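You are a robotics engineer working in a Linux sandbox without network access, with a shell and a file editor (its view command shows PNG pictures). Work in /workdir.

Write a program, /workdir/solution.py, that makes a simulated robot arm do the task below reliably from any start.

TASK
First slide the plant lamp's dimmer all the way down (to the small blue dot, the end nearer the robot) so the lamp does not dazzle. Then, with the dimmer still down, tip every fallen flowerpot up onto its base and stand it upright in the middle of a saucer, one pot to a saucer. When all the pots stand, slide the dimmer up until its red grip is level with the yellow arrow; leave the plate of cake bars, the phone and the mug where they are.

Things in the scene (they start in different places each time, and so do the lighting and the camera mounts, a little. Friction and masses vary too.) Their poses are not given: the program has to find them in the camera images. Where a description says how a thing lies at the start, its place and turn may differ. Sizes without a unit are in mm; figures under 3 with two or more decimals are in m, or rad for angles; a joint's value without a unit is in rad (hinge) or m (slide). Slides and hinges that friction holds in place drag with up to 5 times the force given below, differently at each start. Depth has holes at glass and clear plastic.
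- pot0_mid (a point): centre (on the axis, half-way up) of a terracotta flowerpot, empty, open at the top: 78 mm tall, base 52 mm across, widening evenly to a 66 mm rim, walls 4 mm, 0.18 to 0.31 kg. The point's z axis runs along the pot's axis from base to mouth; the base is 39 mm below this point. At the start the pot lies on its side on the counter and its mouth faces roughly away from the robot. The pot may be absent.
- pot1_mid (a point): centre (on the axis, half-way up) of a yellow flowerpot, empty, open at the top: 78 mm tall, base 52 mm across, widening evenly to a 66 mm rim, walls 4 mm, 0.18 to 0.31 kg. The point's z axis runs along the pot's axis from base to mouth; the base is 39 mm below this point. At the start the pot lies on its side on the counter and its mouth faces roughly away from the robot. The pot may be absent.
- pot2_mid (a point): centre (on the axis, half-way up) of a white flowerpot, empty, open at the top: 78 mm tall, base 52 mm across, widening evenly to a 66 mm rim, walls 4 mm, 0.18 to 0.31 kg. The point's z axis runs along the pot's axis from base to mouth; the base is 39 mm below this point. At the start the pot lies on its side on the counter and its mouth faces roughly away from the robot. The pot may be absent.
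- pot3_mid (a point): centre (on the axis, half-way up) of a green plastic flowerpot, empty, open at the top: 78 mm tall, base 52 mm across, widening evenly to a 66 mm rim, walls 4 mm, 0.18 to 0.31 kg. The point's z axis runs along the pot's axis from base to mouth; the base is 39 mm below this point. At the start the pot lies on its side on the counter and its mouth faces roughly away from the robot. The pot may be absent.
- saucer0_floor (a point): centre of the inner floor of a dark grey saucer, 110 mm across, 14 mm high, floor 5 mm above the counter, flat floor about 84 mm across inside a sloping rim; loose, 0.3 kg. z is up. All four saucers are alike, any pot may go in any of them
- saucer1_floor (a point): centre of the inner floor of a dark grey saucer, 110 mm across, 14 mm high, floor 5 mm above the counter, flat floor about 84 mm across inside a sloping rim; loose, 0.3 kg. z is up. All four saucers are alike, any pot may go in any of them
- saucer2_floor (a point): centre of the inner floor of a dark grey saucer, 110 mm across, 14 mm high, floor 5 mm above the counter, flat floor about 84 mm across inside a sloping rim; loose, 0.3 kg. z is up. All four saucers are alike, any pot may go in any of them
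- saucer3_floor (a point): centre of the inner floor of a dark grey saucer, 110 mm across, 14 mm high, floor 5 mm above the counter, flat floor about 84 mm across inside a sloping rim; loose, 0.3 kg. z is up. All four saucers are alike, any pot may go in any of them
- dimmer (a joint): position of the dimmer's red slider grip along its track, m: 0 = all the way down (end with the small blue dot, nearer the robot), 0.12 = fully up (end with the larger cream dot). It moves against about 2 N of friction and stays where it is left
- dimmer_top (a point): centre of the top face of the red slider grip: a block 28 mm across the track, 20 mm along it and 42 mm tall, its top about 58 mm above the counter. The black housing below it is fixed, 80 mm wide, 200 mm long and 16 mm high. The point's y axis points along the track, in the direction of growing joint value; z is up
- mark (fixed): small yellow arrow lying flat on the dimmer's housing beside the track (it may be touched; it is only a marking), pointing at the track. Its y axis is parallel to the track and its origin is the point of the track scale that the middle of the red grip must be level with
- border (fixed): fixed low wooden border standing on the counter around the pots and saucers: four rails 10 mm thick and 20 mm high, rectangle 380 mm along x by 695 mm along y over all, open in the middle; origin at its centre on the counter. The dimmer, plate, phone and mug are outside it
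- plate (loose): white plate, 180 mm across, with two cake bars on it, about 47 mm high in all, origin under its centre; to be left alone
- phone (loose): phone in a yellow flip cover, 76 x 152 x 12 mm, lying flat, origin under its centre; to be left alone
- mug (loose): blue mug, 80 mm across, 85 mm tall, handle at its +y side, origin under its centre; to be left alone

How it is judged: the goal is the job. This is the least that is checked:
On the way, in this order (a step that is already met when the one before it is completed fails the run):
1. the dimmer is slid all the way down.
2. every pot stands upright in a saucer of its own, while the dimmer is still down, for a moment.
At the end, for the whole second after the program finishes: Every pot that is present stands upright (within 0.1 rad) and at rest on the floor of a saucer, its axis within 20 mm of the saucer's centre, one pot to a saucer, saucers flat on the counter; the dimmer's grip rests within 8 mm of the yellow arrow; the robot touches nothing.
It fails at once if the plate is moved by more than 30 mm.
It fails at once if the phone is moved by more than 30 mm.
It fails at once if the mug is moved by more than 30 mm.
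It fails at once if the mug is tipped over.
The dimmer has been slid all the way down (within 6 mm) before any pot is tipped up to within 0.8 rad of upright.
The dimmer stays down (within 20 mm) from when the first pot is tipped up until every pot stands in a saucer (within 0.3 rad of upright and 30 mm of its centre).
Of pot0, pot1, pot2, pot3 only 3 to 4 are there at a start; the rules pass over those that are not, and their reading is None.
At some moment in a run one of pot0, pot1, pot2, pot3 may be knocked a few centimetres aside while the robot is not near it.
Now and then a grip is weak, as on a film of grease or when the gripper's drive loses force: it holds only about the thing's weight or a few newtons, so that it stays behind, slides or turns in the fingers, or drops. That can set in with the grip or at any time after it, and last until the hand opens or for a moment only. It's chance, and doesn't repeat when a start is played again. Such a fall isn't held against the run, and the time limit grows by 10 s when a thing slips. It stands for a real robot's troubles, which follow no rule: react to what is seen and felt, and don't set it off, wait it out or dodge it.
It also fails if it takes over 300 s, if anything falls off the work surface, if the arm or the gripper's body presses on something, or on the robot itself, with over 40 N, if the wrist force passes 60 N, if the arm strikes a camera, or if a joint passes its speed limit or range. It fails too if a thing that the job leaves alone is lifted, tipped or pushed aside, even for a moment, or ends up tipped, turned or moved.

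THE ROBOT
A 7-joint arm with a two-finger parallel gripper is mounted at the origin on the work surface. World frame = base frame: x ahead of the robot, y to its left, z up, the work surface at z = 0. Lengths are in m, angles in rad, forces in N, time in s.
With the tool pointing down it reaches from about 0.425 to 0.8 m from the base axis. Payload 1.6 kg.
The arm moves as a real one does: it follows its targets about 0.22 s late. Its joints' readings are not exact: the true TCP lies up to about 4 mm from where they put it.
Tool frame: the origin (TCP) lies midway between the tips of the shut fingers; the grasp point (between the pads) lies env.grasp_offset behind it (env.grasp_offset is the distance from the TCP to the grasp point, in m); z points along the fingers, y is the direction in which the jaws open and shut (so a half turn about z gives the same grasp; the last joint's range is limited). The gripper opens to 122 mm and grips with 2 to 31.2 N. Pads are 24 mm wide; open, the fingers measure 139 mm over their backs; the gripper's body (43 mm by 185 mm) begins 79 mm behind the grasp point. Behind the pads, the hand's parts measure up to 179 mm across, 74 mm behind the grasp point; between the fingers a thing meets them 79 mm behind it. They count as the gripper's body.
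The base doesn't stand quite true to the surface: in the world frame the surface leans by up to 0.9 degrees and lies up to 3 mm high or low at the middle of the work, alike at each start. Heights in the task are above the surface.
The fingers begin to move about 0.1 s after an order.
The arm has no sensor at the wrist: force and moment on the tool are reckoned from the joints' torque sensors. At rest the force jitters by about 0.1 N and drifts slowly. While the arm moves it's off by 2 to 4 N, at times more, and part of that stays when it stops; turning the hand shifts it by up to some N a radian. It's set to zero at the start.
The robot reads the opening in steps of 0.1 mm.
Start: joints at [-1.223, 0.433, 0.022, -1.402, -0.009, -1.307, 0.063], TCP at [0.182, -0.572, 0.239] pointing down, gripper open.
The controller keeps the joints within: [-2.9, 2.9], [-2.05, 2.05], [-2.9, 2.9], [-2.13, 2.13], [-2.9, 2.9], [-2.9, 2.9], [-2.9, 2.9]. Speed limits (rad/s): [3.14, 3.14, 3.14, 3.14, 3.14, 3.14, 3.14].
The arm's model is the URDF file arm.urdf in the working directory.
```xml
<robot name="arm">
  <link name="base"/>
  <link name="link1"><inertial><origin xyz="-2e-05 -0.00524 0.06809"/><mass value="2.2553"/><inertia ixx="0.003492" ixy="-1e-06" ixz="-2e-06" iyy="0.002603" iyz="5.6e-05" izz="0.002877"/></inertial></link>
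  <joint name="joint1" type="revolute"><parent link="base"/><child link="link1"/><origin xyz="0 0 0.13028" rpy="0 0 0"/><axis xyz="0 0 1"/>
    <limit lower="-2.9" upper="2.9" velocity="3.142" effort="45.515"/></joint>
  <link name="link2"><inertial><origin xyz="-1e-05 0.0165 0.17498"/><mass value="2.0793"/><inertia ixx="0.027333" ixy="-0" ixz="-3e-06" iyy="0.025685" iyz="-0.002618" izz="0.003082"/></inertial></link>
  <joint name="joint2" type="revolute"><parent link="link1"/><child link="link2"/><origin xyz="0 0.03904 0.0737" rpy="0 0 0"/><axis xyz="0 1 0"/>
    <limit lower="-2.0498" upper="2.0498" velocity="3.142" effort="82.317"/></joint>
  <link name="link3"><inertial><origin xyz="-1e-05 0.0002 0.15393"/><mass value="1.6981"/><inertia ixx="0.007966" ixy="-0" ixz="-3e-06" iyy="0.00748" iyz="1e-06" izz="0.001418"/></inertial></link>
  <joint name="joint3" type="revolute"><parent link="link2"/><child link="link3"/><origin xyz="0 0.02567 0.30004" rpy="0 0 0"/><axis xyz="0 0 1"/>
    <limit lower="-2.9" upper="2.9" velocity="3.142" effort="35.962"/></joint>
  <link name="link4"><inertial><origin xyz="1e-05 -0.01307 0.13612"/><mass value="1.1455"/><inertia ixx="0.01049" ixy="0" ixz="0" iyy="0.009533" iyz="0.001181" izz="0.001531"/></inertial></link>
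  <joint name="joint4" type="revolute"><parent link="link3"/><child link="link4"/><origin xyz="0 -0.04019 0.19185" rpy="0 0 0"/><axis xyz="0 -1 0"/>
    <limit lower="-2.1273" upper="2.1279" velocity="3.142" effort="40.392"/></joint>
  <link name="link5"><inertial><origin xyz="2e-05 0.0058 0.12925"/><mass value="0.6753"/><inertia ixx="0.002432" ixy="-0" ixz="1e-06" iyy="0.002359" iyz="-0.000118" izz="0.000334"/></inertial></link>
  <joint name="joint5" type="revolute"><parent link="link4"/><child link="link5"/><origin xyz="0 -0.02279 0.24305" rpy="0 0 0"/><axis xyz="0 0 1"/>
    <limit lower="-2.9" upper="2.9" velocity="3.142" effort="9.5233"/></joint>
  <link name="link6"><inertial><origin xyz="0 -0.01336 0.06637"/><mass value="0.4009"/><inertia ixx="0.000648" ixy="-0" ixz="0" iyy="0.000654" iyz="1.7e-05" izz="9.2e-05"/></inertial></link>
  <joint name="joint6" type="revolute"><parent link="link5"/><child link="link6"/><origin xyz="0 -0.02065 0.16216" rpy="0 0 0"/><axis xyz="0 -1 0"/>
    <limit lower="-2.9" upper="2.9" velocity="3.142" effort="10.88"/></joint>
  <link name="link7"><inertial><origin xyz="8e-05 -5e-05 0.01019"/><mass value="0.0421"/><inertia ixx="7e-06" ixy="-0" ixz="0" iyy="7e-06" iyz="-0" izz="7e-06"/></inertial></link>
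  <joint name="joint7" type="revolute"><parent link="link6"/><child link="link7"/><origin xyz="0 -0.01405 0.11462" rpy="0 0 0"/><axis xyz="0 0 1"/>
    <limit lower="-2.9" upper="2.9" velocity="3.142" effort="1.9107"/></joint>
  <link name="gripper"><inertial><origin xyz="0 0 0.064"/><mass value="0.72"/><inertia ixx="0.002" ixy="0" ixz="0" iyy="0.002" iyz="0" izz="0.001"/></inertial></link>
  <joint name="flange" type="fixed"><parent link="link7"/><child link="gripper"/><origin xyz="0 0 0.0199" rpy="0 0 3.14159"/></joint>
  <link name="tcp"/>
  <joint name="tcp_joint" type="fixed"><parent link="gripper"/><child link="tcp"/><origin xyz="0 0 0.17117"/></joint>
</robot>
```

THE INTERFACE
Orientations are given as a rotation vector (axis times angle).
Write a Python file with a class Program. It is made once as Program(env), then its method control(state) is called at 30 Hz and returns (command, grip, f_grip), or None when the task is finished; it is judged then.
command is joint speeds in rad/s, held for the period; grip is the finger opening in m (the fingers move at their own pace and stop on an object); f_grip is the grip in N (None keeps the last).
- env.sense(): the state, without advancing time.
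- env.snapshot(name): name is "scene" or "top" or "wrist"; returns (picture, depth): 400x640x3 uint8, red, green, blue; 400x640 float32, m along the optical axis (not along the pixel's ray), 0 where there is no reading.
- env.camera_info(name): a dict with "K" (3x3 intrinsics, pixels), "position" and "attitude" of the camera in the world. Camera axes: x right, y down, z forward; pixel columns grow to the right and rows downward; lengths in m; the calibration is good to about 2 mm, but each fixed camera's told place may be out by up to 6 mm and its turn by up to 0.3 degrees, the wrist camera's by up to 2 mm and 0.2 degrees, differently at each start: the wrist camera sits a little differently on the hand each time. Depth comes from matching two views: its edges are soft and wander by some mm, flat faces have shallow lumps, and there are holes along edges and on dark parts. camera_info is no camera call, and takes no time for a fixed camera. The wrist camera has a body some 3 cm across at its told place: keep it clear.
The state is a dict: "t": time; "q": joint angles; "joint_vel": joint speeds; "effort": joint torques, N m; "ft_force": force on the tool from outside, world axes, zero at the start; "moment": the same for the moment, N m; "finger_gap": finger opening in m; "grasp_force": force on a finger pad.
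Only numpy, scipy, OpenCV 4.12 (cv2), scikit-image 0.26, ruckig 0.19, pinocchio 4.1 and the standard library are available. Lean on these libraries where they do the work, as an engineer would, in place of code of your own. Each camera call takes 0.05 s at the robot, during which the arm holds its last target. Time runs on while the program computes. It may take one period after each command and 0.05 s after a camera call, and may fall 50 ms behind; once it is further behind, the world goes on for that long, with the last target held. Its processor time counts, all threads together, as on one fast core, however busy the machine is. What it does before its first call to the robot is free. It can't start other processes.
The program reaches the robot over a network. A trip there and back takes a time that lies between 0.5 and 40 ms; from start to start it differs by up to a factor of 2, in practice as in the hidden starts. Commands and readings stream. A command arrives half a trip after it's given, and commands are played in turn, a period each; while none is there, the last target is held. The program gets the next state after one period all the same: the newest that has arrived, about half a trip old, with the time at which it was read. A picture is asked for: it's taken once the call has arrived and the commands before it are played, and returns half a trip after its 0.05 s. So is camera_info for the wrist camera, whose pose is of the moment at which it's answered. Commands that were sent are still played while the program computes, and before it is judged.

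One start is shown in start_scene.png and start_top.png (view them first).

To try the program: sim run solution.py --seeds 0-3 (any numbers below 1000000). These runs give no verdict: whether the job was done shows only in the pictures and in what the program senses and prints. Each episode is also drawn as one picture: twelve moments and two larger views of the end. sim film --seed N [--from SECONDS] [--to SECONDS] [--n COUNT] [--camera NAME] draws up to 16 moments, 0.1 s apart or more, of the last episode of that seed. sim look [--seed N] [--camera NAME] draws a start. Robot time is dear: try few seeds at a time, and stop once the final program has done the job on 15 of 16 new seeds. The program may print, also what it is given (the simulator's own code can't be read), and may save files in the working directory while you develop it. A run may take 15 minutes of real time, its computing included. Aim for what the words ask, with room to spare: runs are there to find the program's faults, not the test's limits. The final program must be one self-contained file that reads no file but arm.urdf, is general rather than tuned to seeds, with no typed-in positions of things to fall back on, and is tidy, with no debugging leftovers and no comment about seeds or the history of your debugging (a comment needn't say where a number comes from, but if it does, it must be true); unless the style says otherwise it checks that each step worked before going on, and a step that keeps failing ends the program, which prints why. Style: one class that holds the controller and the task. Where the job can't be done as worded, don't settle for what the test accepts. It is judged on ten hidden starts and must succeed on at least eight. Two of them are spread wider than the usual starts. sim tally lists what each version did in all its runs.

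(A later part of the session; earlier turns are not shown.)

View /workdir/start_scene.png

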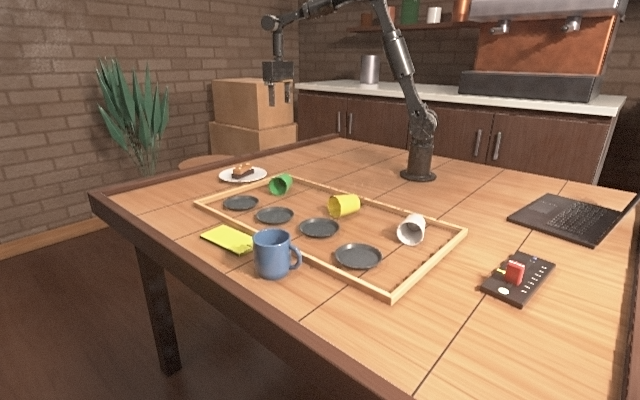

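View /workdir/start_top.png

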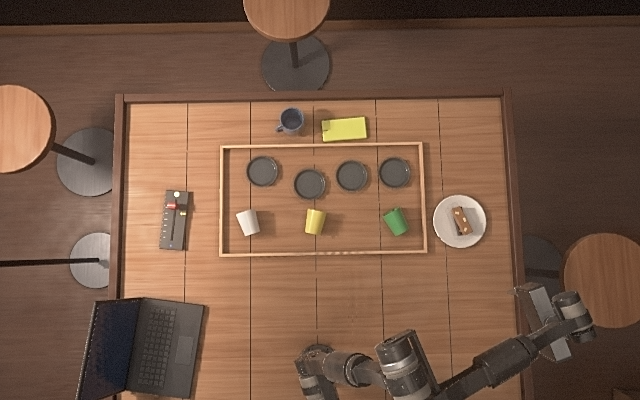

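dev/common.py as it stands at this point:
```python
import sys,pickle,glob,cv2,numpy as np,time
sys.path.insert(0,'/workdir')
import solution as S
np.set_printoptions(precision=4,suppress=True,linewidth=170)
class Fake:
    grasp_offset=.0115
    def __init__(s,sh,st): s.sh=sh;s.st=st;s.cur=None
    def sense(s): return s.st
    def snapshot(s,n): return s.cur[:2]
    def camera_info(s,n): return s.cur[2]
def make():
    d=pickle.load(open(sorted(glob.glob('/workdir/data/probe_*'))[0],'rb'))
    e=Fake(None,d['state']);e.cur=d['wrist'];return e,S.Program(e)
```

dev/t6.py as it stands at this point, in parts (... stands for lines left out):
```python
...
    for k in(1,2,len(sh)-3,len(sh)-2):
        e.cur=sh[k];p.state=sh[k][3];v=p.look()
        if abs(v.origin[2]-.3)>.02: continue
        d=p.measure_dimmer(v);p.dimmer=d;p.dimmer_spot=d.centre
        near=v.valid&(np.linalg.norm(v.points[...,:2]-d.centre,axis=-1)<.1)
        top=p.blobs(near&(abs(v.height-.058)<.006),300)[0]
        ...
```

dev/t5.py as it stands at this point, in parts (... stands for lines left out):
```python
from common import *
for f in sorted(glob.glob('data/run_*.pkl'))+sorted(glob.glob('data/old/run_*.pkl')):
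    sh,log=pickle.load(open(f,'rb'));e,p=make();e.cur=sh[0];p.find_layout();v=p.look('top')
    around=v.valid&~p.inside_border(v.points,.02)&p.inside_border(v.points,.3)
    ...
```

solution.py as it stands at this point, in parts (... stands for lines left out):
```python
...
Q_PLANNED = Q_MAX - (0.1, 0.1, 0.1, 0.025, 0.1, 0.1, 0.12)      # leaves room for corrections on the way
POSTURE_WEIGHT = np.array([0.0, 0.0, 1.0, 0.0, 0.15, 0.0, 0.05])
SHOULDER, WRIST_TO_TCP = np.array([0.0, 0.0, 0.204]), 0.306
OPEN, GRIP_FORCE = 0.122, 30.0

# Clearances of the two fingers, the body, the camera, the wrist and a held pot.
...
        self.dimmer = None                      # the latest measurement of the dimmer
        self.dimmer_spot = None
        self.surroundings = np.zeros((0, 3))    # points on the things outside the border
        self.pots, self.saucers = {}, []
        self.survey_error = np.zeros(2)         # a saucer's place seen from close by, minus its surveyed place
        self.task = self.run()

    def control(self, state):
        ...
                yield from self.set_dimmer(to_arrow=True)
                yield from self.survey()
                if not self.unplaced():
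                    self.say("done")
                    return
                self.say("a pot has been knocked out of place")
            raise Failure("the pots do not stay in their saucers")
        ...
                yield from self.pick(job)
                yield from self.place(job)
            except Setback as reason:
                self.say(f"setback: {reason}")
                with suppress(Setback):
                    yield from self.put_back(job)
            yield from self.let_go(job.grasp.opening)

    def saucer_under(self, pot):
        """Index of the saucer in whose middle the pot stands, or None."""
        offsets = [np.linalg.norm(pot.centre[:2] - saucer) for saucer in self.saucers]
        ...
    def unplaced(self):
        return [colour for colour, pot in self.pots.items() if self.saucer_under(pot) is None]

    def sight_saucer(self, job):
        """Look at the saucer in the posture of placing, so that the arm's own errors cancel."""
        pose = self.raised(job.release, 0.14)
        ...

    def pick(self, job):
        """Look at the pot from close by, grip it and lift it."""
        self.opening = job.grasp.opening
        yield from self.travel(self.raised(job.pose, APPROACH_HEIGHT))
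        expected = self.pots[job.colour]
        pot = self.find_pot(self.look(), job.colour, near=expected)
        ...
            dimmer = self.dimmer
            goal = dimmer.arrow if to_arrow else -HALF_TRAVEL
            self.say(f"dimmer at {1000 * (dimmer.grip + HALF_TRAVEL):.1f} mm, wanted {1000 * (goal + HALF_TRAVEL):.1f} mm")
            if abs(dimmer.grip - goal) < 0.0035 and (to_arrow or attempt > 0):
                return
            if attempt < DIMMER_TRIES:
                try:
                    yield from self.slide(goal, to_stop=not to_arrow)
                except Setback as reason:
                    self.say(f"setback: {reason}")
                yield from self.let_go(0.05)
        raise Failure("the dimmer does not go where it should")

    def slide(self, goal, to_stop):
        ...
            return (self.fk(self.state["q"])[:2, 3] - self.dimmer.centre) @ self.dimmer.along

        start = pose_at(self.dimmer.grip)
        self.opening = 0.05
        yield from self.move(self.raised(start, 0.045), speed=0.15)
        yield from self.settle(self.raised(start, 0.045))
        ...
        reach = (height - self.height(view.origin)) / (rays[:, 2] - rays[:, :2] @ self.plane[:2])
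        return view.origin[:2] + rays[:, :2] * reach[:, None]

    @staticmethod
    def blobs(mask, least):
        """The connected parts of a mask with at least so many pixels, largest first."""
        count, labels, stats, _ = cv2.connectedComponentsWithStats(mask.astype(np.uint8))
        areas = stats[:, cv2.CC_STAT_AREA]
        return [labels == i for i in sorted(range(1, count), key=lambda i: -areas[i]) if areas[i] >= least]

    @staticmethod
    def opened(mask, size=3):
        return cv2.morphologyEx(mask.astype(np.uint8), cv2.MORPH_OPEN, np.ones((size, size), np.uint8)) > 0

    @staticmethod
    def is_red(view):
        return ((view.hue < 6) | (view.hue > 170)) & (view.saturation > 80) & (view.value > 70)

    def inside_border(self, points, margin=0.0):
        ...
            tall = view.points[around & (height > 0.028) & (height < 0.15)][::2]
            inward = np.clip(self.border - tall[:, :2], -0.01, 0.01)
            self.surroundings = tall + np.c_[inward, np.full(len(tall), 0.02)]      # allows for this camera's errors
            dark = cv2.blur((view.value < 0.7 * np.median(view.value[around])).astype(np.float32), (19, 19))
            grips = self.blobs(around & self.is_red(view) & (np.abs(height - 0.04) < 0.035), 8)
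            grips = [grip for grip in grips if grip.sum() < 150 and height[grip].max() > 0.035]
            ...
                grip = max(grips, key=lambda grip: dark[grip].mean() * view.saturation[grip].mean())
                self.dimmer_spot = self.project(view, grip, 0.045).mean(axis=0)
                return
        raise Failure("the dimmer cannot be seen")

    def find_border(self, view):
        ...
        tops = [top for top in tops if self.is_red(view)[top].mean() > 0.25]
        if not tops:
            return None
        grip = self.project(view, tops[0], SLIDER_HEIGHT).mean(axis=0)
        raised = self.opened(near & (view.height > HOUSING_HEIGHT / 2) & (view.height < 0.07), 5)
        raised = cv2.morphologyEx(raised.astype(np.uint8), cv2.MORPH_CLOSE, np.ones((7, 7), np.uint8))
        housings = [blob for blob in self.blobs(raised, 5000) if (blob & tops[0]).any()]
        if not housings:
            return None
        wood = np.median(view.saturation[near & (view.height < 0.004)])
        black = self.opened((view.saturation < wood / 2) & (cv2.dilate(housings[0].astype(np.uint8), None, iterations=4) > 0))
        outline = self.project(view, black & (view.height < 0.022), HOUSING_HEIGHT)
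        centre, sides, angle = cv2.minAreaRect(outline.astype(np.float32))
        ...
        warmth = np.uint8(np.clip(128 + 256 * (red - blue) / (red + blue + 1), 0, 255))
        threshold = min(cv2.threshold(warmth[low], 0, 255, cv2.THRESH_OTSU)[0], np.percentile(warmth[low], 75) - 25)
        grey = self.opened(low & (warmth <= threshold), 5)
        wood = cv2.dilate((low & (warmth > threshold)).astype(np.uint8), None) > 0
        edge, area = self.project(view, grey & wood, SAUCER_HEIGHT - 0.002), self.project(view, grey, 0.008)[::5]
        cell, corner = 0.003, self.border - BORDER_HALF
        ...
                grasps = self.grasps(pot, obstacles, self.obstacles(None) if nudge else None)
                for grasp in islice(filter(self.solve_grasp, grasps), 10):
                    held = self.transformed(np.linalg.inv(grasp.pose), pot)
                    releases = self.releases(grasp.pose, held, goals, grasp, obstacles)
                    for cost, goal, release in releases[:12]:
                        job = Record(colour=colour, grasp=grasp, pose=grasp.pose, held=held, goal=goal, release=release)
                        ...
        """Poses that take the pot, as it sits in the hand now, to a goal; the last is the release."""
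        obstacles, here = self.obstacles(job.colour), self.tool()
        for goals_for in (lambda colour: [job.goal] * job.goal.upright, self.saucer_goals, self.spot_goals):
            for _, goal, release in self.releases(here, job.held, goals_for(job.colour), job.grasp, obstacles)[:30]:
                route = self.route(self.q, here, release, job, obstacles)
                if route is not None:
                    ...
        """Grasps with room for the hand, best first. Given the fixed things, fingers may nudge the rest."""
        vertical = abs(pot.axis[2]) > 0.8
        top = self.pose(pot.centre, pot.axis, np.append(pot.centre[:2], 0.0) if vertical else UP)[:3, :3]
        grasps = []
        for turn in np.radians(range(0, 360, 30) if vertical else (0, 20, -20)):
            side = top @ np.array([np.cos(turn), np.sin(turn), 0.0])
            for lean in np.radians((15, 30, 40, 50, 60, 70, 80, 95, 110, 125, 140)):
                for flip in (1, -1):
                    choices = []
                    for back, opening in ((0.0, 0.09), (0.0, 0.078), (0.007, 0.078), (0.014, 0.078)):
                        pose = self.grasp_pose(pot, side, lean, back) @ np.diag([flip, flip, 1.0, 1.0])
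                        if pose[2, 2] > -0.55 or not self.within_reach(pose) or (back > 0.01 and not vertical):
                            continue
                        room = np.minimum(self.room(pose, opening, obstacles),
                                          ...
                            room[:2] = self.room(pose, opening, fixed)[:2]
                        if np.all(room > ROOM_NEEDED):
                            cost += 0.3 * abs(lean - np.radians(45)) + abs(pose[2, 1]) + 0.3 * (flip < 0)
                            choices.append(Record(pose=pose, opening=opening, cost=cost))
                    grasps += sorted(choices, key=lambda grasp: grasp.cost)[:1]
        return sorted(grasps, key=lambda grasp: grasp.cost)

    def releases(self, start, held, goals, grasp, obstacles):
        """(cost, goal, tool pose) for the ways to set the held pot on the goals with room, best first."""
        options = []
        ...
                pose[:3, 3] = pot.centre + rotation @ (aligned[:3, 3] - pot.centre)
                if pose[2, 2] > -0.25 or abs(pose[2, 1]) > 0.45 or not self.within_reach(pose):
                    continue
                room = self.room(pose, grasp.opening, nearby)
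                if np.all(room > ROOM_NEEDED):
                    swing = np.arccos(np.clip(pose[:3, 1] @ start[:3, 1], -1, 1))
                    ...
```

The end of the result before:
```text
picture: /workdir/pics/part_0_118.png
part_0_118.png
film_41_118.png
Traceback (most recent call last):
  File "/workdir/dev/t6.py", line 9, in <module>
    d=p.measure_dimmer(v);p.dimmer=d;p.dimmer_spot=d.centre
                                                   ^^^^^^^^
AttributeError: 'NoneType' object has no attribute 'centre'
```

```bash
cd /workdir; sed -i 's/d=p.measure_dimmer(v);p.dimmer=d;/d=p.measure_dimmer(v)\n        if d is None: out.append("none %d %s"%(k,v.origin));continue\n        p.dimmer=d;/' dev/t6.py; python dev/t6.py
```

View /workdir/pics/part_0_118.png

```text
71.8 71.4 71.8 h58.0 n191 arrow 55.9 | 1.9 0.1 1.4 h57.9 n227 arrow 56.1 | none 25 [ 0.5833 -0.2437  0.315 ]
95.9 95.6 96.0 h58.2 n204 arrow 90.0 | 1.1 -0.7 0.4 h58.1 n206 arrow 90.2 | none 25 [ 0.6231 -0.2342  0.2999]
95.9 95.6 96.0 h58.2 n204 arrow 90.0 | 1.3 -0.7 0.6 h58.1 n204 arrow 90.3 | 1.4 -0.5 0.7 h58.1 n218 arrow 90.4 | 89.7 90.0 89.8 h58.2 n199 arrow 90.4
103.5 103.2 103.5 h58.1 n224 arrow 97.3 | 1.4 -0.7 0.7 h58.1 n217 arrow 97.5 | 1.8 -0.4 1.2 h58.1 n220 arrow 97.9 | 97.6 98.2 97.9 h58.1 n204 arrow 97.9
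71.8 71.4 71.8 h58.0 n191 arrow 55.9 | 1.9 0.1 1.4 h57.9 n227 arrow 56.1 | 2.0 0.4 1.5 h57.9 n240 arrow 56.5 | 57.1 56.8 57.1 h57.9 n213 arrow 56.5
73.8 73.2 73.7 h57.9 n202 arrow 77.7 | 1.9 -0.2 1.2 h57.8 n195 arrow 77.6 | 2.0 0.1 1.4 h57.8 n199 arrow 77.9 | 77.1 77.1 77.1 h57.8 n198 arrow 77.9
78.6 78.4 78.6 h58.6 n187 arrow 80.7 | 1.5 -0.2 1.0 h58.4 n195 arrow 81.0 | 1.6 -0.4 1.1 h58.5 n207 arrow 80.9 | 80.0 80.7 80.1 h58.5 n195 arrow 80.9
93.6 93.6 93.6 h58.5 n186 arrow 86.6 | 1.3 -0.8 0.4 h58.4 n200 arrow 87.1 | 1.1 -0.8 0.6 h58.4 n203 arrow 86.9 | 87.0 87.5 87.2 h58.5 n195 arrow 86.9
```

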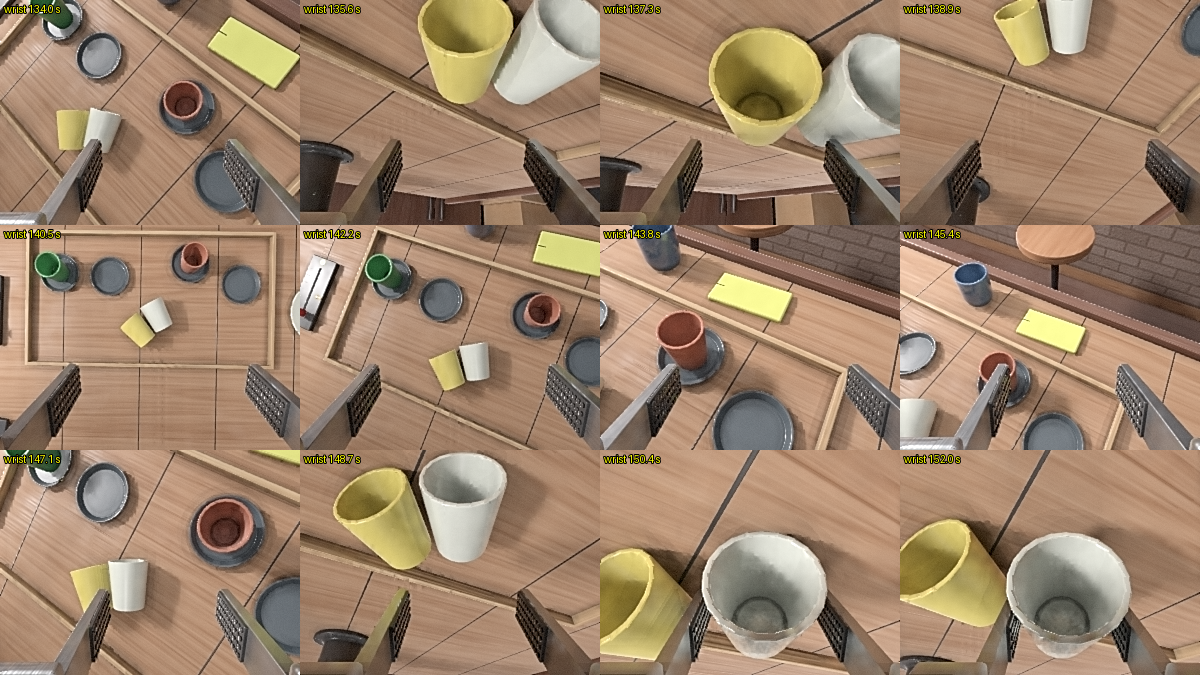

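```bash
cd /workdir; python - <<'E'
s=open('solution.py').read()
def rep(a,b):
    global s
    assert s.count(a)==1,(s.count(a),a)
    s=s.replace(a,b)
def block(a,b,new):
    global s
    i=s.index(a);j=s.index(b,i);s=s[:i]+new+s[j:]
rep("OPEN, GRIP_FORCE = 0.122, 30.0","OPEN, RELEASE_OPENING, SLIDER_OPENING = 0.122, 0.08, 0.05\nGRIP_FORCE = 30.0")
rep("self.let_go(job.grasp.opening)","self.let_go(RELEASE_OPENING)")
rep("self.let_go(0.05)","self.let_go(SLIDER_OPENING)")
rep("self.opening = 0.05","self.opening = SLIDER_OPENING")
rep("self.room(pose, grasp.opening, nearby)","self.room(pose, RELEASE_OPENING, nearby)")
rep("def releases(self, start, held, goals, grasp, obstacles)","def releases(self, start, held, goals, obstacles)")
rep("held, goals, grasp, obstacles)","held, goals, obstacles)")
rep("goals_for(job.colour), job.grasp, obstacles)","goals_for(job.colour), obstacles)")
rep("for back, opening in ((0.0, 0.09), (0.0, 0.078), (0.007, 0.078), (0.014, 0.078)):","for back, opening in ways:")
rep('''        grasps = []
        for turn''','''        narrow = 0.078 if fixed is None else 0.068
        ways = [(0.0, 0.09)] * (fixed is None) + [(0.0, narrow), (0.007, narrow)] + [(0.014, narrow)] * int(vertical)
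        grasps = []
        for turn''')
rep(" or (back > 0.01 and not vertical):",":")
rep('''                            choices.append(Record(pose=pose, opening=opening, cost=cost))''','''                            cost += 0.4 * sum(np.abs(pose - failed).max() < 0.1 for failed in self.failed_grasps)
                            choices.append(Record(pose=pose, opening=opening, cost=cost))''')
rep('''        self.pots, self.saucers = {}, []
''','''        self.pots, self.saucers = {}, []
        self.failed_grasps = []                 # tool poses at which the hand did not get hold of a pot
''')
rep('''                self.say(f"setback: {reason}")
                with suppress''','''                self.say(f"setback: {reason}")
                if job.held is None:
                    self.failed_grasps.append(job.grasp.pose)
                with suppress''')
rep('''        self.opening = job.grasp.opening
''','''        self.opening, job.held = job.grasp.opening, None
''')
rep('''        grip = self.project(view, tops[0], SLIDER_HEIGHT).mean(axis=0)
''','''        stripe = tops[0] & (view.saturation < np.median(view.saturation[tops[0]]) / 2)      # marks the grip's middle
        grip = np.median(self.project(view, stripe if stripe.sum() > 60 else tops[0], SLIDER_HEIGHT), axis=0)
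''')
rep("abs(dimmer.grip - goal) < 0.0035","abs(dimmer.grip - goal) < 0.003")
rep("(view.saturation > 80) & (view.value > 70)","(view.saturation > 55) & (view.value > 70)")
block("            dark = cv2.blur","        raise Failure(\"the dimmer cannot be seen\")",'''            posts = [blob for blob in self.blobs(around & (np.abs(height - 0.055) < 0.027), 8) if blob.sum() < 250]
            reds = [self.is_red(view) & self.grown(post, 1) for post in posts]
            grip = max(reds, key=np.sum, default=None)
            if grip is not None and grip.sum() >= 5:
                self.dimmer_spot = self.project(view, grip, 0.045).mean(axis=0)
                return
''')
rep('''    @staticmethod
    def is_red''','''    @staticmethod
    def grown(mask, pixels):
        return cv2.dilate(mask.astype(np.uint8), None, iterations=pixels) > 0

    @staticmethod
    def is_red''')
rep("(cv2.dilate(housings[0].astype(np.uint8), None, iterations=4) > 0))","self.grown(housings[0], 4))")
rep("wood = cv2.dilate((low & (warmth > threshold)).astype(np.uint8), None) > 0","wood = self.grown(low & (warmth > threshold), 1)")
rep('''                    self.say("done")
''','''                    self.say("done; off the saucers' centres: " + ", ".join(
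                        f"{colour} {1000 * self.off_centre(pot):.0f} mm" for colour, pot in self.pots.items()))
''')
block("    def saucer_under","    def sight_saucer",'''    def off_centre(self, pot):
        return min(np.linalg.norm(pot.centre[:2] - saucer) for saucer in self.saucers)

    def is_placed(self, pot):
        """A pot that stands this near a saucer's centre has its whole base on the flat floor."""
        standing = pot.axis[2] > np.cos(0.25) and self.height(pot.centre) < SAUCER_FLOOR + POT_HALF + 0.008
        return standing and self.off_centre(pot) < CENTRED

    def unplaced(self):
        return [colour for colour, pot in self.pots.items() if not self.is_placed(pot)]

''')
open('solution.py','w').write(s)
E
cat > dev/t5.py <<'E'
from common import *
for f in sorted(glob.glob('data/old/run_*.pkl')):
    sh,log=pickle.load(open(f,'rb'));e,p=make();e.cur=sh[0];p.find_layout();v=p.look('top');sp=p.dimmer_spot
    around=v.valid&~p.inside_border(v.points,.02)&p.inside_border(v.points,.3)
    h=cv2.medianBlur(np.where(v.valid,v.height,0).astype(np.float32),3)
    e.cur=sh[1];p.state=sh[1][3];d=p.measure_dimmer(p.look())
    print([(int(b.sum()),int((p.is_red(v)&p.grown(b,1)).sum())) for b in p.blobs(around&(abs(h-.055)<.027),8)],np.round(1e3*(d.centre+d.grip*d.along-sp)),round(d.grip*1e3+60,1))
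E
export OMP_NUM_THREADS=1 OPENBLAS_NUM_THREADS=1; python dev/t5.py; python dev/plan.py 0 60;python dev/plan.py 1 200; cat solution.py
```

```text
[(608, 0), (277, 0), (253, 0), (66, 88), (11, 0), (8, 0)] [-0. -0.] 71.7
[(634, 0), (308, 0), (282, 0), (78, 77), (24, 0), (9, 0), (8, 0)] [ -1. -13.] 95.5
[(608, 0), (277, 0), (253, 0), (66, 88), (11, 0), (8, 0)] [-1. -0.] 71.1
[(634, 0), (308, 0), (282, 0), (78, 77), (24, 0), (9, 0), (8, 0)] [ -1. -13.] 95.4
[(634, 0), (308, 0), (282, 0), (78, 77), (24, 0), (9, 0), (8, 0)] [ -1. -13.] 95.4
[(640, 0), (268, 0), (236, 0), (51, 62), (15, 0), (9, 0)] [-3. -3.] 103.1
[(608, 0), (277, 0), (253, 0), (66, 88), (11, 0), (8, 0)] [-1. -0.] 71.1
[(604, 0), (290, 0), (268, 0), (50, 62)] [3. 5.] 73.1
[(599, 0), (249, 0), (132, 0), (102, 0), (70, 61), (8, 0)] [ 2. -3.] 78.2
[(620, 0), (279, 0), (181, 0), (98, 0), (47, 60), (9, 0), (8, 0)] [0. 2.] 93.4
[(611, 0), (327, 0), (293, 0), (77, 55), (10, 0)] [3. 6.] 85.5
[(726, 0), (326, 0), (310, 0), (77, 81), (25, 0)] [-0. -0.] 54.7
[(667, 0), (304, 0), (297, 2), (81, 60)] [-7. -4.] 62.1
[(664, 0), (360, 0), (297, 0), (64, 84), (12, 0), (10, 0), (9, 0)] [ 9. -3.] 75.0
[(594, 0), (282, 0), (261, 1), (54, 77), (8, 0)] [ -6. -13.] 95.8
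[(622, 0), (270, 0), (177, 1), (69, 77), (34, 0), (18, 0)] [2. 3.] 96.8
[(587, 0), (250, 0), (204, 0), (97, 0), (71, 76), (8, 0)] [3. 5.] 74.4
[(531, 0), (251, 0), (182, 0), (46, 70), (33, 0), (13, 0)] [-1. -0.] 96.5
[(715, 0), (352, 0), (283, 0), (73, 81), (46, 0)] [ 3. 10.] 50.6
[(690, 0), (295, 0), (207, 0), (89, 0), (55, 56), (10, 0), (8, 0)] [-0.  6.] 55.7
[(567, 0), (257, 0), (209, 0), (75, 0), (37, 67)] [11. -2.] 66.4
[(599, 0), (334, 0), (332, 0), (71, 62)] [  1. -12.] 93.2
[(691, 0), (330, 0), (264, 0), (59, 64), (32, 0), (15, 0)] [11.  7.] 55.6
[(612, 0), (306, 0), (200, 0), (92, 50), (62, 0), (34, 0), (10, 0)] [-7. -2.] 93.2
[(617, 0), (323, 0), (160, 0), (68, 22), (49, 0), (16, 0), (14, 0)] [1. 1.] 72.3
[(677, 0), (333, 0), (119, 0), (113, 41), (30, 0), (26, 0), (22, 0), (17, 0)] [ 4. -7.] 50.7
[(703, 0), (300, 0), (267, 0), (68, 72), (35, 0)] [ 4. -2.] 91.8
[(658, 0), (323, 0), (172, 0), (107, 0), (65, 71), (20, 0), (18, 0), (14, 0)] [2. 4.] 70.6
[(621, 0), (307, 0), (181, 0), (96, 87), (92, 0), (10, 0), (8, 0)] [  3. -11.] 66.5
60 60 extra [60] time [1.424  1.4942 1.595 ] cost [0.0341 0.1007 0.2264]
200 200 extra [130  70] time [0.7712 1.7664 2.0887] cost [0.309  0.6815 1.7602]
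"""Dim the plant lamp, stand the fallen flowerpots in their saucers, set the dimmer to the arrow.

The top camera finds the border and the dimmer roughly; everything else is measured with the wrist
camera. A lying pot is gripped across its sides with the hand leaning over its mouth, so that a
quarter turn of the hand stands it up. The task is a generator that yields one joint target a period.
"""
from collections import Counter
from contextlib import suppress
from itertools import islice
from types import SimpleNamespace as Record

import cv2
import numpy as np
import pinocchio as pin
from scipy.interpolate import CubicSpline
from scipy.optimize import least_squares
from scipy.spatial.transform import Rotation

DT = 1 / 30
UP = np.array([0.0, 0.0, 1.0])

# Things (m).
POT_HALF, POT_RADIUS, POT_TAPER, POT_WALL = 0.039, 0.0295, 7 / 78, 0.004
SAUCER_RADIUS, SAUCER_HEIGHT, SAUCER_FLOOR = 0.055, 0.014, 0.005
BORDER_HALF, RAIL_HEIGHT = np.array([0.185, 0.3425]), 0.02      # to the middle of the rails
HOUSING_HEIGHT, SLIDER_HEIGHT, HALF_TRAVEL = 0.016, 0.058, 0.06

# Arm and hand.
Q_MAX = np.array([2.8, 1.9, 2.8, 2.105, 2.8, 2.2, 2.84])
Q_PLANNED = Q_MAX - (0.1, 0.1, 0.1, 0.025, 0.1, 0.1, 0.12)      # leaves room for corrections on the way
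POSTURE_WEIGHT = np.array([0.0, 0.0, 1.0, 0.0, 0.15, 0.0, 0.05])
SHOULDER, WRIST_TO_TCP = np.array([0.0, 0.0, 0.204]), 0.306
OPEN, RELEASE_OPENING, SLIDER_OPENING = 0.122, 0.08, 0.05
GRIP_FORCE = 30.0

# Clearances of the two fingers, the body, the camera, the wrist and a held pot.
ROOM_WANTED = np.array([0.012, 0.012, 0.025, 0.030, 0.030, 0.020])
ROOM_NEEDED = np.array([0.002, 0.002, 0.006, 0.010, 0.010, 0.003])

SURVEY_HEIGHT, DIMMER_VIEW_HEIGHT = 0.64, 0.30
APPROACH_HEIGHT = 0.09
CENTRED = 0.012             # a pot counts as placed when it is this near its saucer's centre
POT_TRIES, DIMMER_TRIES = 7, 4


class Failure(Exception):
    """The job cannot be finished."""


class Setback(Exception):
    """This try did not work; look again and start it afresh."""


class Program:
    def __init__(self, env):
        self.env = env
        self.model = pin.buildModelFromUrdf("arm.urdf")
        self.data = self.model.createData()
        self.tcp = self.model.getFrameId("tcp")
        self.state = env.sense()
        self.q = self.state["q"].copy()         # joint target, in terms of the joints' readings
        self.opening = OPEN
        self.holding = False
        self.mount = np.linalg.inv(self.fk(self.q)) @ self.camera_pose(env.camera_info("wrist"))
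        self.plane = np.zeros(3)                # the counter: z = plane . (x, y, 1)
        self.border = None                      # centre of the border
        self.dimmer = None                      # the latest measurement of the dimmer
        self.dimmer_spot = None
        self.surroundings = np.zeros((0, 3))    # points on the things outside the border
        self.pots, self.saucers = {}, []
        self.failed_grasps = []                 # tool poses at which the hand did not get hold of a pot
        self.survey_error = np.zeros(2)         # a saucer's place seen from close by, minus its surveyed place
        self.task = self.run()

    def control(self, state):
        self.state = state
        try:
            target = next(self.task)
        except StopIteration:
            return None
        speeds = np.clip((target - self.q) / DT, -2.0, 2.0)
        self.q = self.q + speeds * DT
        return speeds, self.opening, GRIP_FORCE

    def say(self, text):
        print(f"{self.state['t']:5.1f} s  {text}")

    # ------------------------------------------------------------------ the task

    def run(self):
        try:
            self.find_layout()
            tries = Counter()
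            for _ in range(3):
                yield from self.set_dimmer(to_arrow=False)
                yield from self.stand_pots(tries)
                yield from self.set_dimmer(to_arrow=True)
                yield from self.survey()
                if not self.unplaced():
                    self.say("done; off the saucers' centres: " + ", ".join(
                        f"{colour} {1000 * self.off_centre(pot):.0f} mm" for colour, pot in self.pots.items()))
                    return
                self.say("a pot has been knocked out of place")
            raise Failure("the pots do not stay in their saucers")
        except (Failure, Setback) as reason:
            self.say(f"giving up: {reason}")

    def stand_pots(self, tries):
        while True:
            for _ in range(3):
                yield from self.survey()
                if not self.unplaced():
                    return
                job = self.plan_job()
                if job is not None:
                    break
            else:
                raise Failure("no way is found to grip the " + " or the ".join(self.unplaced()) + " pot")
            tries[job.colour] += 1
            if tries[job.colour] > POT_TRIES:
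                raise Failure(f"the {job.colour} pot is not in a saucer after {POT_TRIES} tries")
            self.say(f"moving the {job.colour} pot to " + ("a saucer" if job.goal.upright else "a free spot"))
            try:
                if job.goal.upright:
                    yield from self.sight_saucer(job)
                yield from self.pick(job)
                yield from self.place(job)
            except Setback as reason:
                self.say(f"setback: {reason}")
                if job.held is None:
                    self.failed_grasps.append(job.grasp.pose)
                with suppress(Setback):
                    yield from self.put_back(job)
            yield from self.let_go(RELEASE_OPENING)

    def off_centre(self, pot):
        return min(np.linalg.norm(pot.centre[:2] - saucer) for saucer in self.saucers)

    def is_placed(self, pot):
        """A pot that stands this near a saucer's centre has its whole base on the flat floor."""
        standing = pot.axis[2] > np.cos(0.25) and self.height(pot.centre) < SAUCER_FLOOR + POT_HALF + 0.008
        return standing and self.off_centre(pot) < CENTRED

    def unplaced(self):
        return [colour for colour, pot in self.pots.items() if not self.is_placed(pot)]

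    def sight_saucer(self, job):
        """Look at the saucer in the posture of placing, so that the arm's own errors cancel."""
        pose = self.raised(job.release, 0.14)
        if self.reach(pose) is None:
            return
        yield from self.travel(pose)
        for centre in self.find_saucers(self.look()):
            if np.linalg.norm(centre - job.goal.spot) < 0.02:
                self.survey_error = centre - job.goal.spot

    def pick(self, job):
        """Look at the pot from close by, grip it and lift it."""
        self.opening, job.held = job.grasp.opening, None
        yield from self.travel(self.raised(job.pose, APPROACH_HEIGHT))
        expected = self.pots[job.colour]
        pot = self.find_pot(self.look(), job.colour, near=expected)
        if pot is None or np.linalg.norm(pot.centre - expected.centre) > 0.02 or pot.axis @ expected.axis < 0.96:
            raise Setback("the pot is not where it was")
        job.pose = self.moved_with(job.pose, expected, pot)
        yield from self.move(job.pose, speed=0.08, force=15)
        yield from self.settle(job.pose)
        yield from self.grip(0.048, 0.072)
        self.holding = True
        job.held = self.transformed(np.linalg.inv(job.pose), pot)
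        yield from self.move(self.raised(job.pose, 0.03), speed=0.08)
        yield from self.check_held(job)
        if self.lowest(self.transformed(self.tool(), job.held)) < self.lowest(pot) + 0.012:
            raise Setback("the pot has stayed behind")

    def place(self, job):
        """Carry the held pot to its goal, measuring how it sits in the hand on the way."""
        for _ in range(4):
            route = self.plan_carry(job)
            if route is None:
                break
            for pose in route[:-1]:
                yield from self.move(pose, speed=0.15)
            if (yield from self.check_held(job)) > 0.012:
                self.say("the pot has shifted in the fingers")
                continue
            yield from self.lower(self.release_pose(job))
            yield from self.check_held(job)
            pot = self.transformed(self.tool(), job.held)
            if not job.goal.upright or pot.axis[2] > np.cos(0.25):
                return
            self.say("the pot has turned in the fingers")
            yield from self.move(self.raised(self.tool(), 0.04), speed=0.08)
            yield from self.check_held(job)
        raise Setback("the pot cannot be set down as it sits in the hand")

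    def check_held(self, job):
        """Measure the pot in the hand; returns how far it has shifted there."""
        yield from self.settle()
        self.check_fingers()
        view = self.look()
        expected = self.transformed(view.tool, job.held)
        pot = self.find_pot(view, job.colour, near=expected)
        if pot is None:
            raise Setback("the pot cannot be seen in the hand")
        job.held = self.transformed(np.linalg.inv(view.tool), pot)
        return np.linalg.norm(pot.centre - expected.centre) + POT_HALF * np.linalg.norm(pot.axis - expected.axis)

    def check_fingers(self):
        if self.holding and self.state["finger_gap"] < 0.04:
            self.holding = False
            raise Setback("the pot has slipped out of the fingers")

    def release_pose(self, job):
        """The pose near the present one that puts the held pot on its goal."""
        goal = Record(centre=self.on_counter(job.goal.spot + self.survey_error, job.goal.height), axis=job.goal.axis)
        return self.moved_with(self.tool(), self.transformed(self.tool(), job.held), goal)

    def lower(self, pose):
        """Bring the held pot down until it is felt to rest."""
        self.q = self.state["q"].copy()         # takes up the arm's sag under the pot's weight
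        yield from self.move(self.raised(pose, 0.008), speed=0.05, force=12, may_touch=True)
        yield from self.settle(self.raised(pose, 0.008))
        yield from self.move(self.raised(pose, -0.008), speed=0.015, force=7, may_touch=True)

    def put_back(self, job):
        """If the pot is still held in the air, set it down where it came from, without turning the hand."""
        if not self.holding:
            return
        pot = self.transformed(self.tool(), job.held)
        clearance = self.lowest(pot)
        if clearance < 0.015:
            return
        way = self.pots[job.colour].centre[:2] - pot.centre[:2]
        if np.linalg.norm(way) > 0.02:
            pose = self.raised(self.tool(), 0.1 - clearance)
            clearance = 0.1
            yield from self.move(pose, speed=0.1)
            pose[:2, 3] += way
            yield from self.move(pose, speed=0.1)
        yield from self.move(self.raised(self.tool(), -clearance), speed=0.03, force=8, may_touch=True)

    def let_go(self, opening):
        """Open the fingers and rise clear of everything."""
        self.holding = False
        yield from self.set_fingers(opening)
        rise = 0.13 - self.height(self.tool()[:3, 3])
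        if rise > 0.005:
            yield from self.move(self.raised(self.tool(), rise), speed=0.12, force=35)

    def set_dimmer(self, to_arrow):
        """Slide the grip all the way down, or to the arrow, until the camera confirms it."""
        for attempt in range(DIMMER_TRIES + 1):
            yield from self.inspect_dimmer(need_arrow=to_arrow)
            dimmer = self.dimmer
            goal = dimmer.arrow if to_arrow else -HALF_TRAVEL
            self.say(f"dimmer at {1000 * (dimmer.grip + HALF_TRAVEL):.1f} mm, wanted {1000 * (goal + HALF_TRAVEL):.1f} mm")
            if abs(dimmer.grip - goal) < 0.003 and (to_arrow or attempt > 0):
                return
            if attempt < DIMMER_TRIES:
                try:
                    yield from self.slide(goal, to_stop=not to_arrow)
                except Setback as reason:
                    self.say(f"setback: {reason}")
                yield from self.let_go(SLIDER_OPENING)
        raise Failure("the dimmer does not go where it should")

    def slide(self, goal, to_stop):
        """Grip the slider by its front and back and move it along its track."""
        def pose_at(position):
            spot = self.dimmer.centre + position * self.dimmer.along
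            return self.pose(self.on_counter(spot, 0.032), -UP, self.across_track())

        def reached():
            return (self.fk(self.state["q"])[:2, 3] - self.dimmer.centre) @ self.dimmer.along

        start = pose_at(self.dimmer.grip)
        self.opening = SLIDER_OPENING
< truncated lines 310-714 >
...ical = abs(pot.axis[2]) > 0.8
        top = self.pose(pot.centre, pot.axis, np.append(pot.centre[:2], 0.0) if vertical else UP)[:3, :3]
        narrow = 0.078 if fixed is None else 0.068
        ways = [(0.0, 0.09)] * (fixed is None) + [(0.0, narrow), (0.007, narrow)] + [(0.014, narrow)] * int(vertical)
        grasps = []
        for turn in np.radians(range(0, 360, 30) if vertical else (0, 20, -20)):
            side = top @ np.array([np.cos(turn), np.sin(turn), 0.0])
            for lean in np.radians((15, 30, 40, 50, 60, 70, 80, 95, 110, 125, 140)):
                for flip in (1, -1):
                    choices = []
                    for back, opening in ways:
                        pose = self.grasp_pose(pot, side, lean, back) @ np.diag([flip, flip, 1.0, 1.0])
                        if pose[2, 2] > -0.55 or not self.within_reach(pose):
                            continue
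                        room = np.minimum(self.room(pose, opening, obstacles),
                                          self.room(self.raised(pose, 0.03), opening, obstacles))
                        cost = self.crowding(room) + 40 * back + 10 * (0.09 - opening)
                        if fixed is not None:
                            room[:2] = self.room(pose, opening, fixed)[:2]
                        if np.all(room > ROOM_NEEDED):
                            cost += 0.3 * abs(lean - np.radians(45)) + abs(pose[2, 1]) + 0.3 * (flip < 0)
                            cost += 0.4 * sum(np.abs(pose - failed).max() < 0.1 for failed in self.failed_grasps)
                            choices.append(Record(pose=pose, opening=opening, cost=cost))
                    grasps += sorted(choices, key=lambda grasp: grasp.cost)[:1]
        return sorted(grasps, key=lambda grasp: grasp.cost)

    def releases(self, start, held, goals, obstacles):
        """(cost, goal, tool pose) for the ways to set the held pot on the goals with room, best first."""
        options = []
        for goal in goals:
            pot = Record(centre=self.on_counter(goal.spot, goal.height), axis=goal.axis)
            aligned = self.moved_with(start, self.transformed(start, held), pot)
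            nearby = obstacles[np.linalg.norm(obstacles - pot.centre, axis=1) < 0.3]
            for spin in np.radians(range(0, 360, 12)):
                rotation = pin.exp3(spin * goal.axis)
                pose = np.eye(4)
                pose[:3, :3] = rotation @ aligned[:3, :3]
                pose[:3, 3] = pot.centre + rotation @ (aligned[:3, 3] - pot.centre)
                if pose[2, 2] > -0.25 or abs(pose[2, 1]) > 0.45 or not self.within_reach(pose):
                    continue
                room = self.room(pose, RELEASE_OPENING, nearby)
                if np.all(room > ROOM_NEEDED):
                    swing = np.arccos(np.clip(pose[:3, 1] @ start[:3, 1], -1, 1))
                    options.append((goal.cost + self.crowding(room) + 0.2 * swing + abs(pose[2, 1]), goal, pose))
        return sorted(options, key=lambda option: option[0])

    def route(self, q, start, release, job, obstacles):
        """The lowest way from start to release, as poses, that has room and that the arm can follow."""
        hover = self.raised(release, 0.035)
        for level in (0.075, 0.095, 0.12, 0.15):
            lifts = [level - self.height(self.transformed(pose, job.held).centre) for pose in (start, release)]
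            over = [self.raised(start, max(lifts[0], 0.0)), self.raised(release, max(lifts[1], 0.035))]
            needed = np.maximum(ROOM_NEEDED, ROOM_WANTED * 0.7 * (level < 0.15))
            if all(np.all(self.room(pose, 0.062, obstacles, job.held) > needed) for pose in self.between(*over)[::2]):
                poses = over + [hover, release]
                clear = self.raised(release, 0.1)
                return poses if self.joint_path(q, [start] + poses + [clear], Q_PLANNED) is not None else None
        return None

    @staticmethod
    def within_reach(pose):
        return 0.466 < np.linalg.norm(pose[:3, 3] - WRIST_TO_TCP * pose[:3, 2] - SHOULDER) < 0.86

    def pot_points(self, pot):
        turn, z = (grid.ravel() for grid in np.meshgrid(np.arange(0, 2 * np.pi, 0.3), np.linspace(-1, 1, 8) * POT_HALF))
        radius = POT_RADIUS + POT_TAPER * z
        basis = self.pose(pot.centre, pot.axis, np.eye(3)[np.argmin(np.abs(pot.axis))])[:3, :3]
        return pot.centre + np.c_[radius * np.cos(turn), radius * np.sin(turn), z] @ basis.T

    def obstacles(self, colour):
        """Points on everything but the pot of this colour; with None, on everything but the pots."""
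        turn = np.arange(0, 2 * np.pi, 0.15)
        ring = (SAUCER_RADIUS - 0.002) * np.c_[np.cos(turn), np.sin(turn)]
        parts = [self.surroundings] + [self.on_counter(saucer + ring, SAUCER_HEIGHT) for saucer in self.saucers]
        for half in (BORDER_HALF - 0.004, BORDER_HALF + 0.004):
            corners = self.border + half * np.array([(1, 1), (1, -1), (-1, -1), (-1, 1), (1, 1)])
            parts += [self.on_counter(np.linspace(a, b, int(np.linalg.norm(b - a) / 0.01)), RAIL_HEIGHT)
                      for a, b in zip(corners, corners[1:])]
        if colour is not None:
            parts += [self.pot_points(pot) for other, pot in self.pots.items() if other != colour]
        return np.vstack(parts)

    def room(self, pose, opening, obstacles, held=None):
        """Distance from each part of the hand, and from a held pot, to the obstacles and the counter."""
        finger = opening / 2 + 0.0045
        centres = np.array([(0, finger, -0.044), (0, -finger, -0.044), (0, 0, -0.128), (0.058, -0.01, -0.155), (0, 0, -0.26)])
        halves = np.array([(0.012, 0.0045, 0.044), (0.012, 0.0045, 0.044), (0.0215, 0.0925, 0.043),
                           (0.037, 0.03, 0.02), (0.045, 0.045, 0.09)])
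        local = (obstacles - pose[:3, 3]) @ pose[:3, :3]
        local = local[(np.abs(local[:, 0]) < 0.125) & (np.abs(local[:, 1]) < 0.12) & (local[:, 2] < 0.08)]
        room = np.ones(6)
        room[:5] = self.height(pose[:3, 3] + centres @ pose[:3, :3].T) - halves @ np.abs(pose[2, :3])
        room[2:5] -= RAIL_HEIGHT        # all but the fingers stay above the low things too
        if len(local):
            outside = np.abs(local - centres[:, None]) - halves[:, None]
            distance = np.linalg.norm(np.maximum(outside, 0), axis=2) + np.minimum(outside.max(axis=2), 0)
            room[:5] = np.minimum(room[:5], distance.min(axis=1))
            if held is not None:
                z = (local - held.centre) @ held.axis
                r = np.linalg.norm(local - held.centre - z[:, None] * held.axis, axis=1)
                room[5] = np.hypot(np.maximum(r - 0.033, 0), np.maximum(np.abs(z) - POT_HALF, 0)).min()
        return room

    @staticmethod
    def crowding(room):
        return np.sum(np.clip(1 - room / ROOM_WANTED, 0, 2) ** 2)

    # ------------------------------------------------------------------ geometry and kinematics

    @staticmethod
    def unit(vector):
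        return vector / np.linalg.norm(vector)

    def pose(self, point, z, x):
        """The frame at a point with this z axis and its x axis as near to x as can be."""
        x = self.unit(x - (x @ z) * z)
        pose = np.eye(4)
        pose[:3] = np.c_[x, np.cross(z, x), z, point]
        return pose

    @staticmethod
    def camera_pose(info):
        return pin.SE3(pin.exp3(np.asarray(info["attitude"], float)), np.asarray(info["position"], float)).homogeneous

    @staticmethod
    def raised(pose, height):
        pose = pose.copy()
        pose[2, 3] += height
        return pose

    @staticmethod
    def transformed(pose, pot):
        return Record(centre=pose[:3, :3] @ pot.centre + pose[:3, 3], axis=pose[:3, :3] @ pot.axis)

    @staticmethod
    def moved_with(pose, before, after):
        """A pose carried along by the least motion that takes a pot from before to after."""
        rotation = pin.Quaternion.FromTwoVectors(before.axis, after.axis).matrix()
        return pin.SE3(rotation @ pose[:3, :3], after.centre + rotation @ (pose[:3, 3] - before.centre)).homogeneous

    @staticmethod
    def between(start, end):
        """Poses along a straight line; yaw, roll and pitch change evenly, which keeps the jaws level."""
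        first, last = Rotation.from_matrix([start[:3, :3], end[:3, :3]]).as_euler("ZXY")
        turn = (last - first + np.pi) % (2 * np.pi) - np.pi
        count = 3 + int(max(np.linalg.norm(end[:3, 3] - start[:3, 3]) / 0.012, np.abs(turn).max() / 0.05))
        poses = np.linspace(start, end, count)
        poses[:, :3, :3] = Rotation.from_euler("ZXY", np.linspace(first, first + turn, count)).as_matrix()
        return poses

    def fk(self, q):
        pin.framesForwardKinematics(self.model, self.data, q)
        return self.data.oMf[self.tcp].homogeneous

    def tool(self):
        return self.fk(self.q)

    def ik(self, pose, q, posture=0.0, steps=12):
        """Joints near q for a tool pose, or None; the spare freedom is used to keep the elbow up."""
        for step in range(steps):
            now = self.fk(q)
            error = np.concatenate([pose[:3, 3] - now[:3, 3], pin.log3(pose[:3, :3] @ now[:3, :3].T)])
            relaxing = posture > 0 and step <= steps - 12
            if np.abs(error).max() < 2e-5 and not relaxing:
                return q if np.all(np.abs(q) < Q_MAX) else None
            J = pin.computeFrameJacobian(self.model, self.data, q, self.tcp, pin.LOCAL_WORLD_ALIGNED)
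            drift = -posture * POSTURE_WEIGHT * q * relaxing
            change = drift + J.T @ np.linalg.solve(J @ J.T + 1e-5 * np.eye(6), error - J @ drift)
            q = q + change * min(1.0, 0.3 / (np.abs(change).max() + 1e-9))
        return None

    def reach(self, pose):
        """Elbow-up joints for a tool pose, or None."""
        wrist = pose[:3, 3] - WRIST_TO_TCP * pose[:3, 2]
        q = np.array([np.arctan2(wrist[1], wrist[0]), 0.4, 0.0, -1.5, 0.0, -1.2, 0.0])
        jaws = self.fk(q)[:3, :3].T @ pose[:3, 1]
        q[6] = np.arctan2(-jaws[0], jaws[1])
        return self.ik(pose, q, posture=0.5, steps=50)

    def joint_path(self, q, poses, limits=Q_MAX):
        """Joint waypoints along straight lines through the poses, or None if the arm cannot follow them."""
        path = [q]
        for start, end in zip(poses, poses[1:]):
            line = self.between(start, end)
            for pose in line[1:]:
                q = self.ik(pose, path[-1], posture=0.03 * (len(line) > 12))
                if q is None or np.any(np.abs(q) > limits) or np.abs(q - path[-1]).max() > 0.25:
                    return None
                path.append(q)
        return np.array(path)

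    # ------------------------------------------------------------------ moving

    def wait(self, seconds):
        for _ in range(round(seconds / DT)):
            yield self.q

    def follow(self, path, duration, force):
        """Play a joint path smoothly. Returns False if it was cut short by a force on the tool."""
        spline = CubicSpline(np.linspace(0, 1, len(path)), path)
        steps = int(duration / DT) + 1
        rest = self.state["ft_force"].copy()
        for step in range(1, steps + 8):
            if self.holding and self.state["finger_gap"] < 0.04:
                yield from self.halt()
                self.check_fingers()
            if np.linalg.norm(self.state["ft_force"] - rest) > force:
                yield from self.halt()
                return False
            u = min(step / steps, 1.0)
            yield spline(u ** 3 * (10 - 15 * u + 6 * u * u))
        return True

    def halt(self):
        """Take the target, which runs ahead of the arm, back to where the arm is."""
        for target in np.linspace(self.q, self.state["q"], 5)[1:]:
            yield target
        yield from self.wait(0.3)

    def move(self, pose, speed, force=25, may_touch=False):
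        """Move the tool along a straight line at this mean speed."""
        here = self.tool()
        if np.abs(pose - here).max() < 3e-4:
            return
        path = self.joint_path(self.q, [here, pose])
        if path is None:
            raise Setback("the arm cannot follow the way")
        joint_time = np.abs(np.diff(path, axis=0)).max() * (len(path) - 1) / 0.8
        duration = max(np.linalg.norm(pose[:3, 3] - here[:3, 3]) / speed, joint_time, 0.3)
        if not (yield from self.follow(path, duration, force)) and not may_touch:
            raise Setback("the hand met something on its way")

    def travel(self, pose):
        """Move freely, above everything, to a pose and come to rest there."""
        q = self.reach(pose)
        if q is None:
            raise Failure("a place is out of the arm's reach")
        for _ in range(4):
            if not self.dips(self.q, q):
                break
            yield from self.move(self.raised(self.tool(), 0.05), speed=0.15)
        distance = np.linalg.norm(pose[:3, 3] - self.tool()[:3, 3])
        duration = max(np.abs(q - self.q).max() / 0.8, distance / 0.3, 0.6)
        if not (yield from self.follow(np.array([self.q, q]), duration, 35)):
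            raise Setback("the arm met something on its way")
        yield from self.settle()
        self.q = self.state["q"].copy()         # at rest in the air, the target is what the joints read

    def dips(self, start, end):
        """Whether the hand would sink among the pots as the joints turn evenly from start to end."""
        heights = [self.room(self.fk(q), OPEN, np.zeros((0, 3))).min() for q in np.linspace(start, end, 20)]
        return min(heights) < min(0.115, heights[0], heights[-1]) - 0.003

    def settle(self, pose=None):
        """Wait for the arm to come to rest; given a pose, make good what the joints fall short of it."""
        yield from self.wait(0.15)
        for _ in range(30):
            if np.abs(self.state["joint_vel"]).max() < 0.012:
                break
            yield self.q
        if pose is not None and 0.001 < np.linalg.norm(self.fk(self.state["q"])[:3, 3] - pose[:3, 3]) < 0.006:
            self.q = self.state["q"].copy()
            yield from self.move(pose, speed=0.02, force=10, may_touch=True)

    def set_fingers(self, opening):
        """Order an opening and wait until the fingers have stopped."""
        self.opening = opening
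        yield from self.wait(0.3)
        for _ in range(12):
            gap = self.state["finger_gap"]
            yield from self.wait(0.17)
            if abs(self.state["finger_gap"] - gap) < 0.0003:
                return

    def grip(self, least, most):
        """Close the fingers and check that they hold something of this width firmly."""
        yield from self.set_fingers(0.0)
        if not least < self.state["finger_gap"] < most:
            raise Setback(f"the fingers closed to {1000 * self.state['finger_gap']:.0f} mm")
        if self.state["grasp_force"] < GRIP_FORCE / 2:
            raise Setback("the grip is weak")
```

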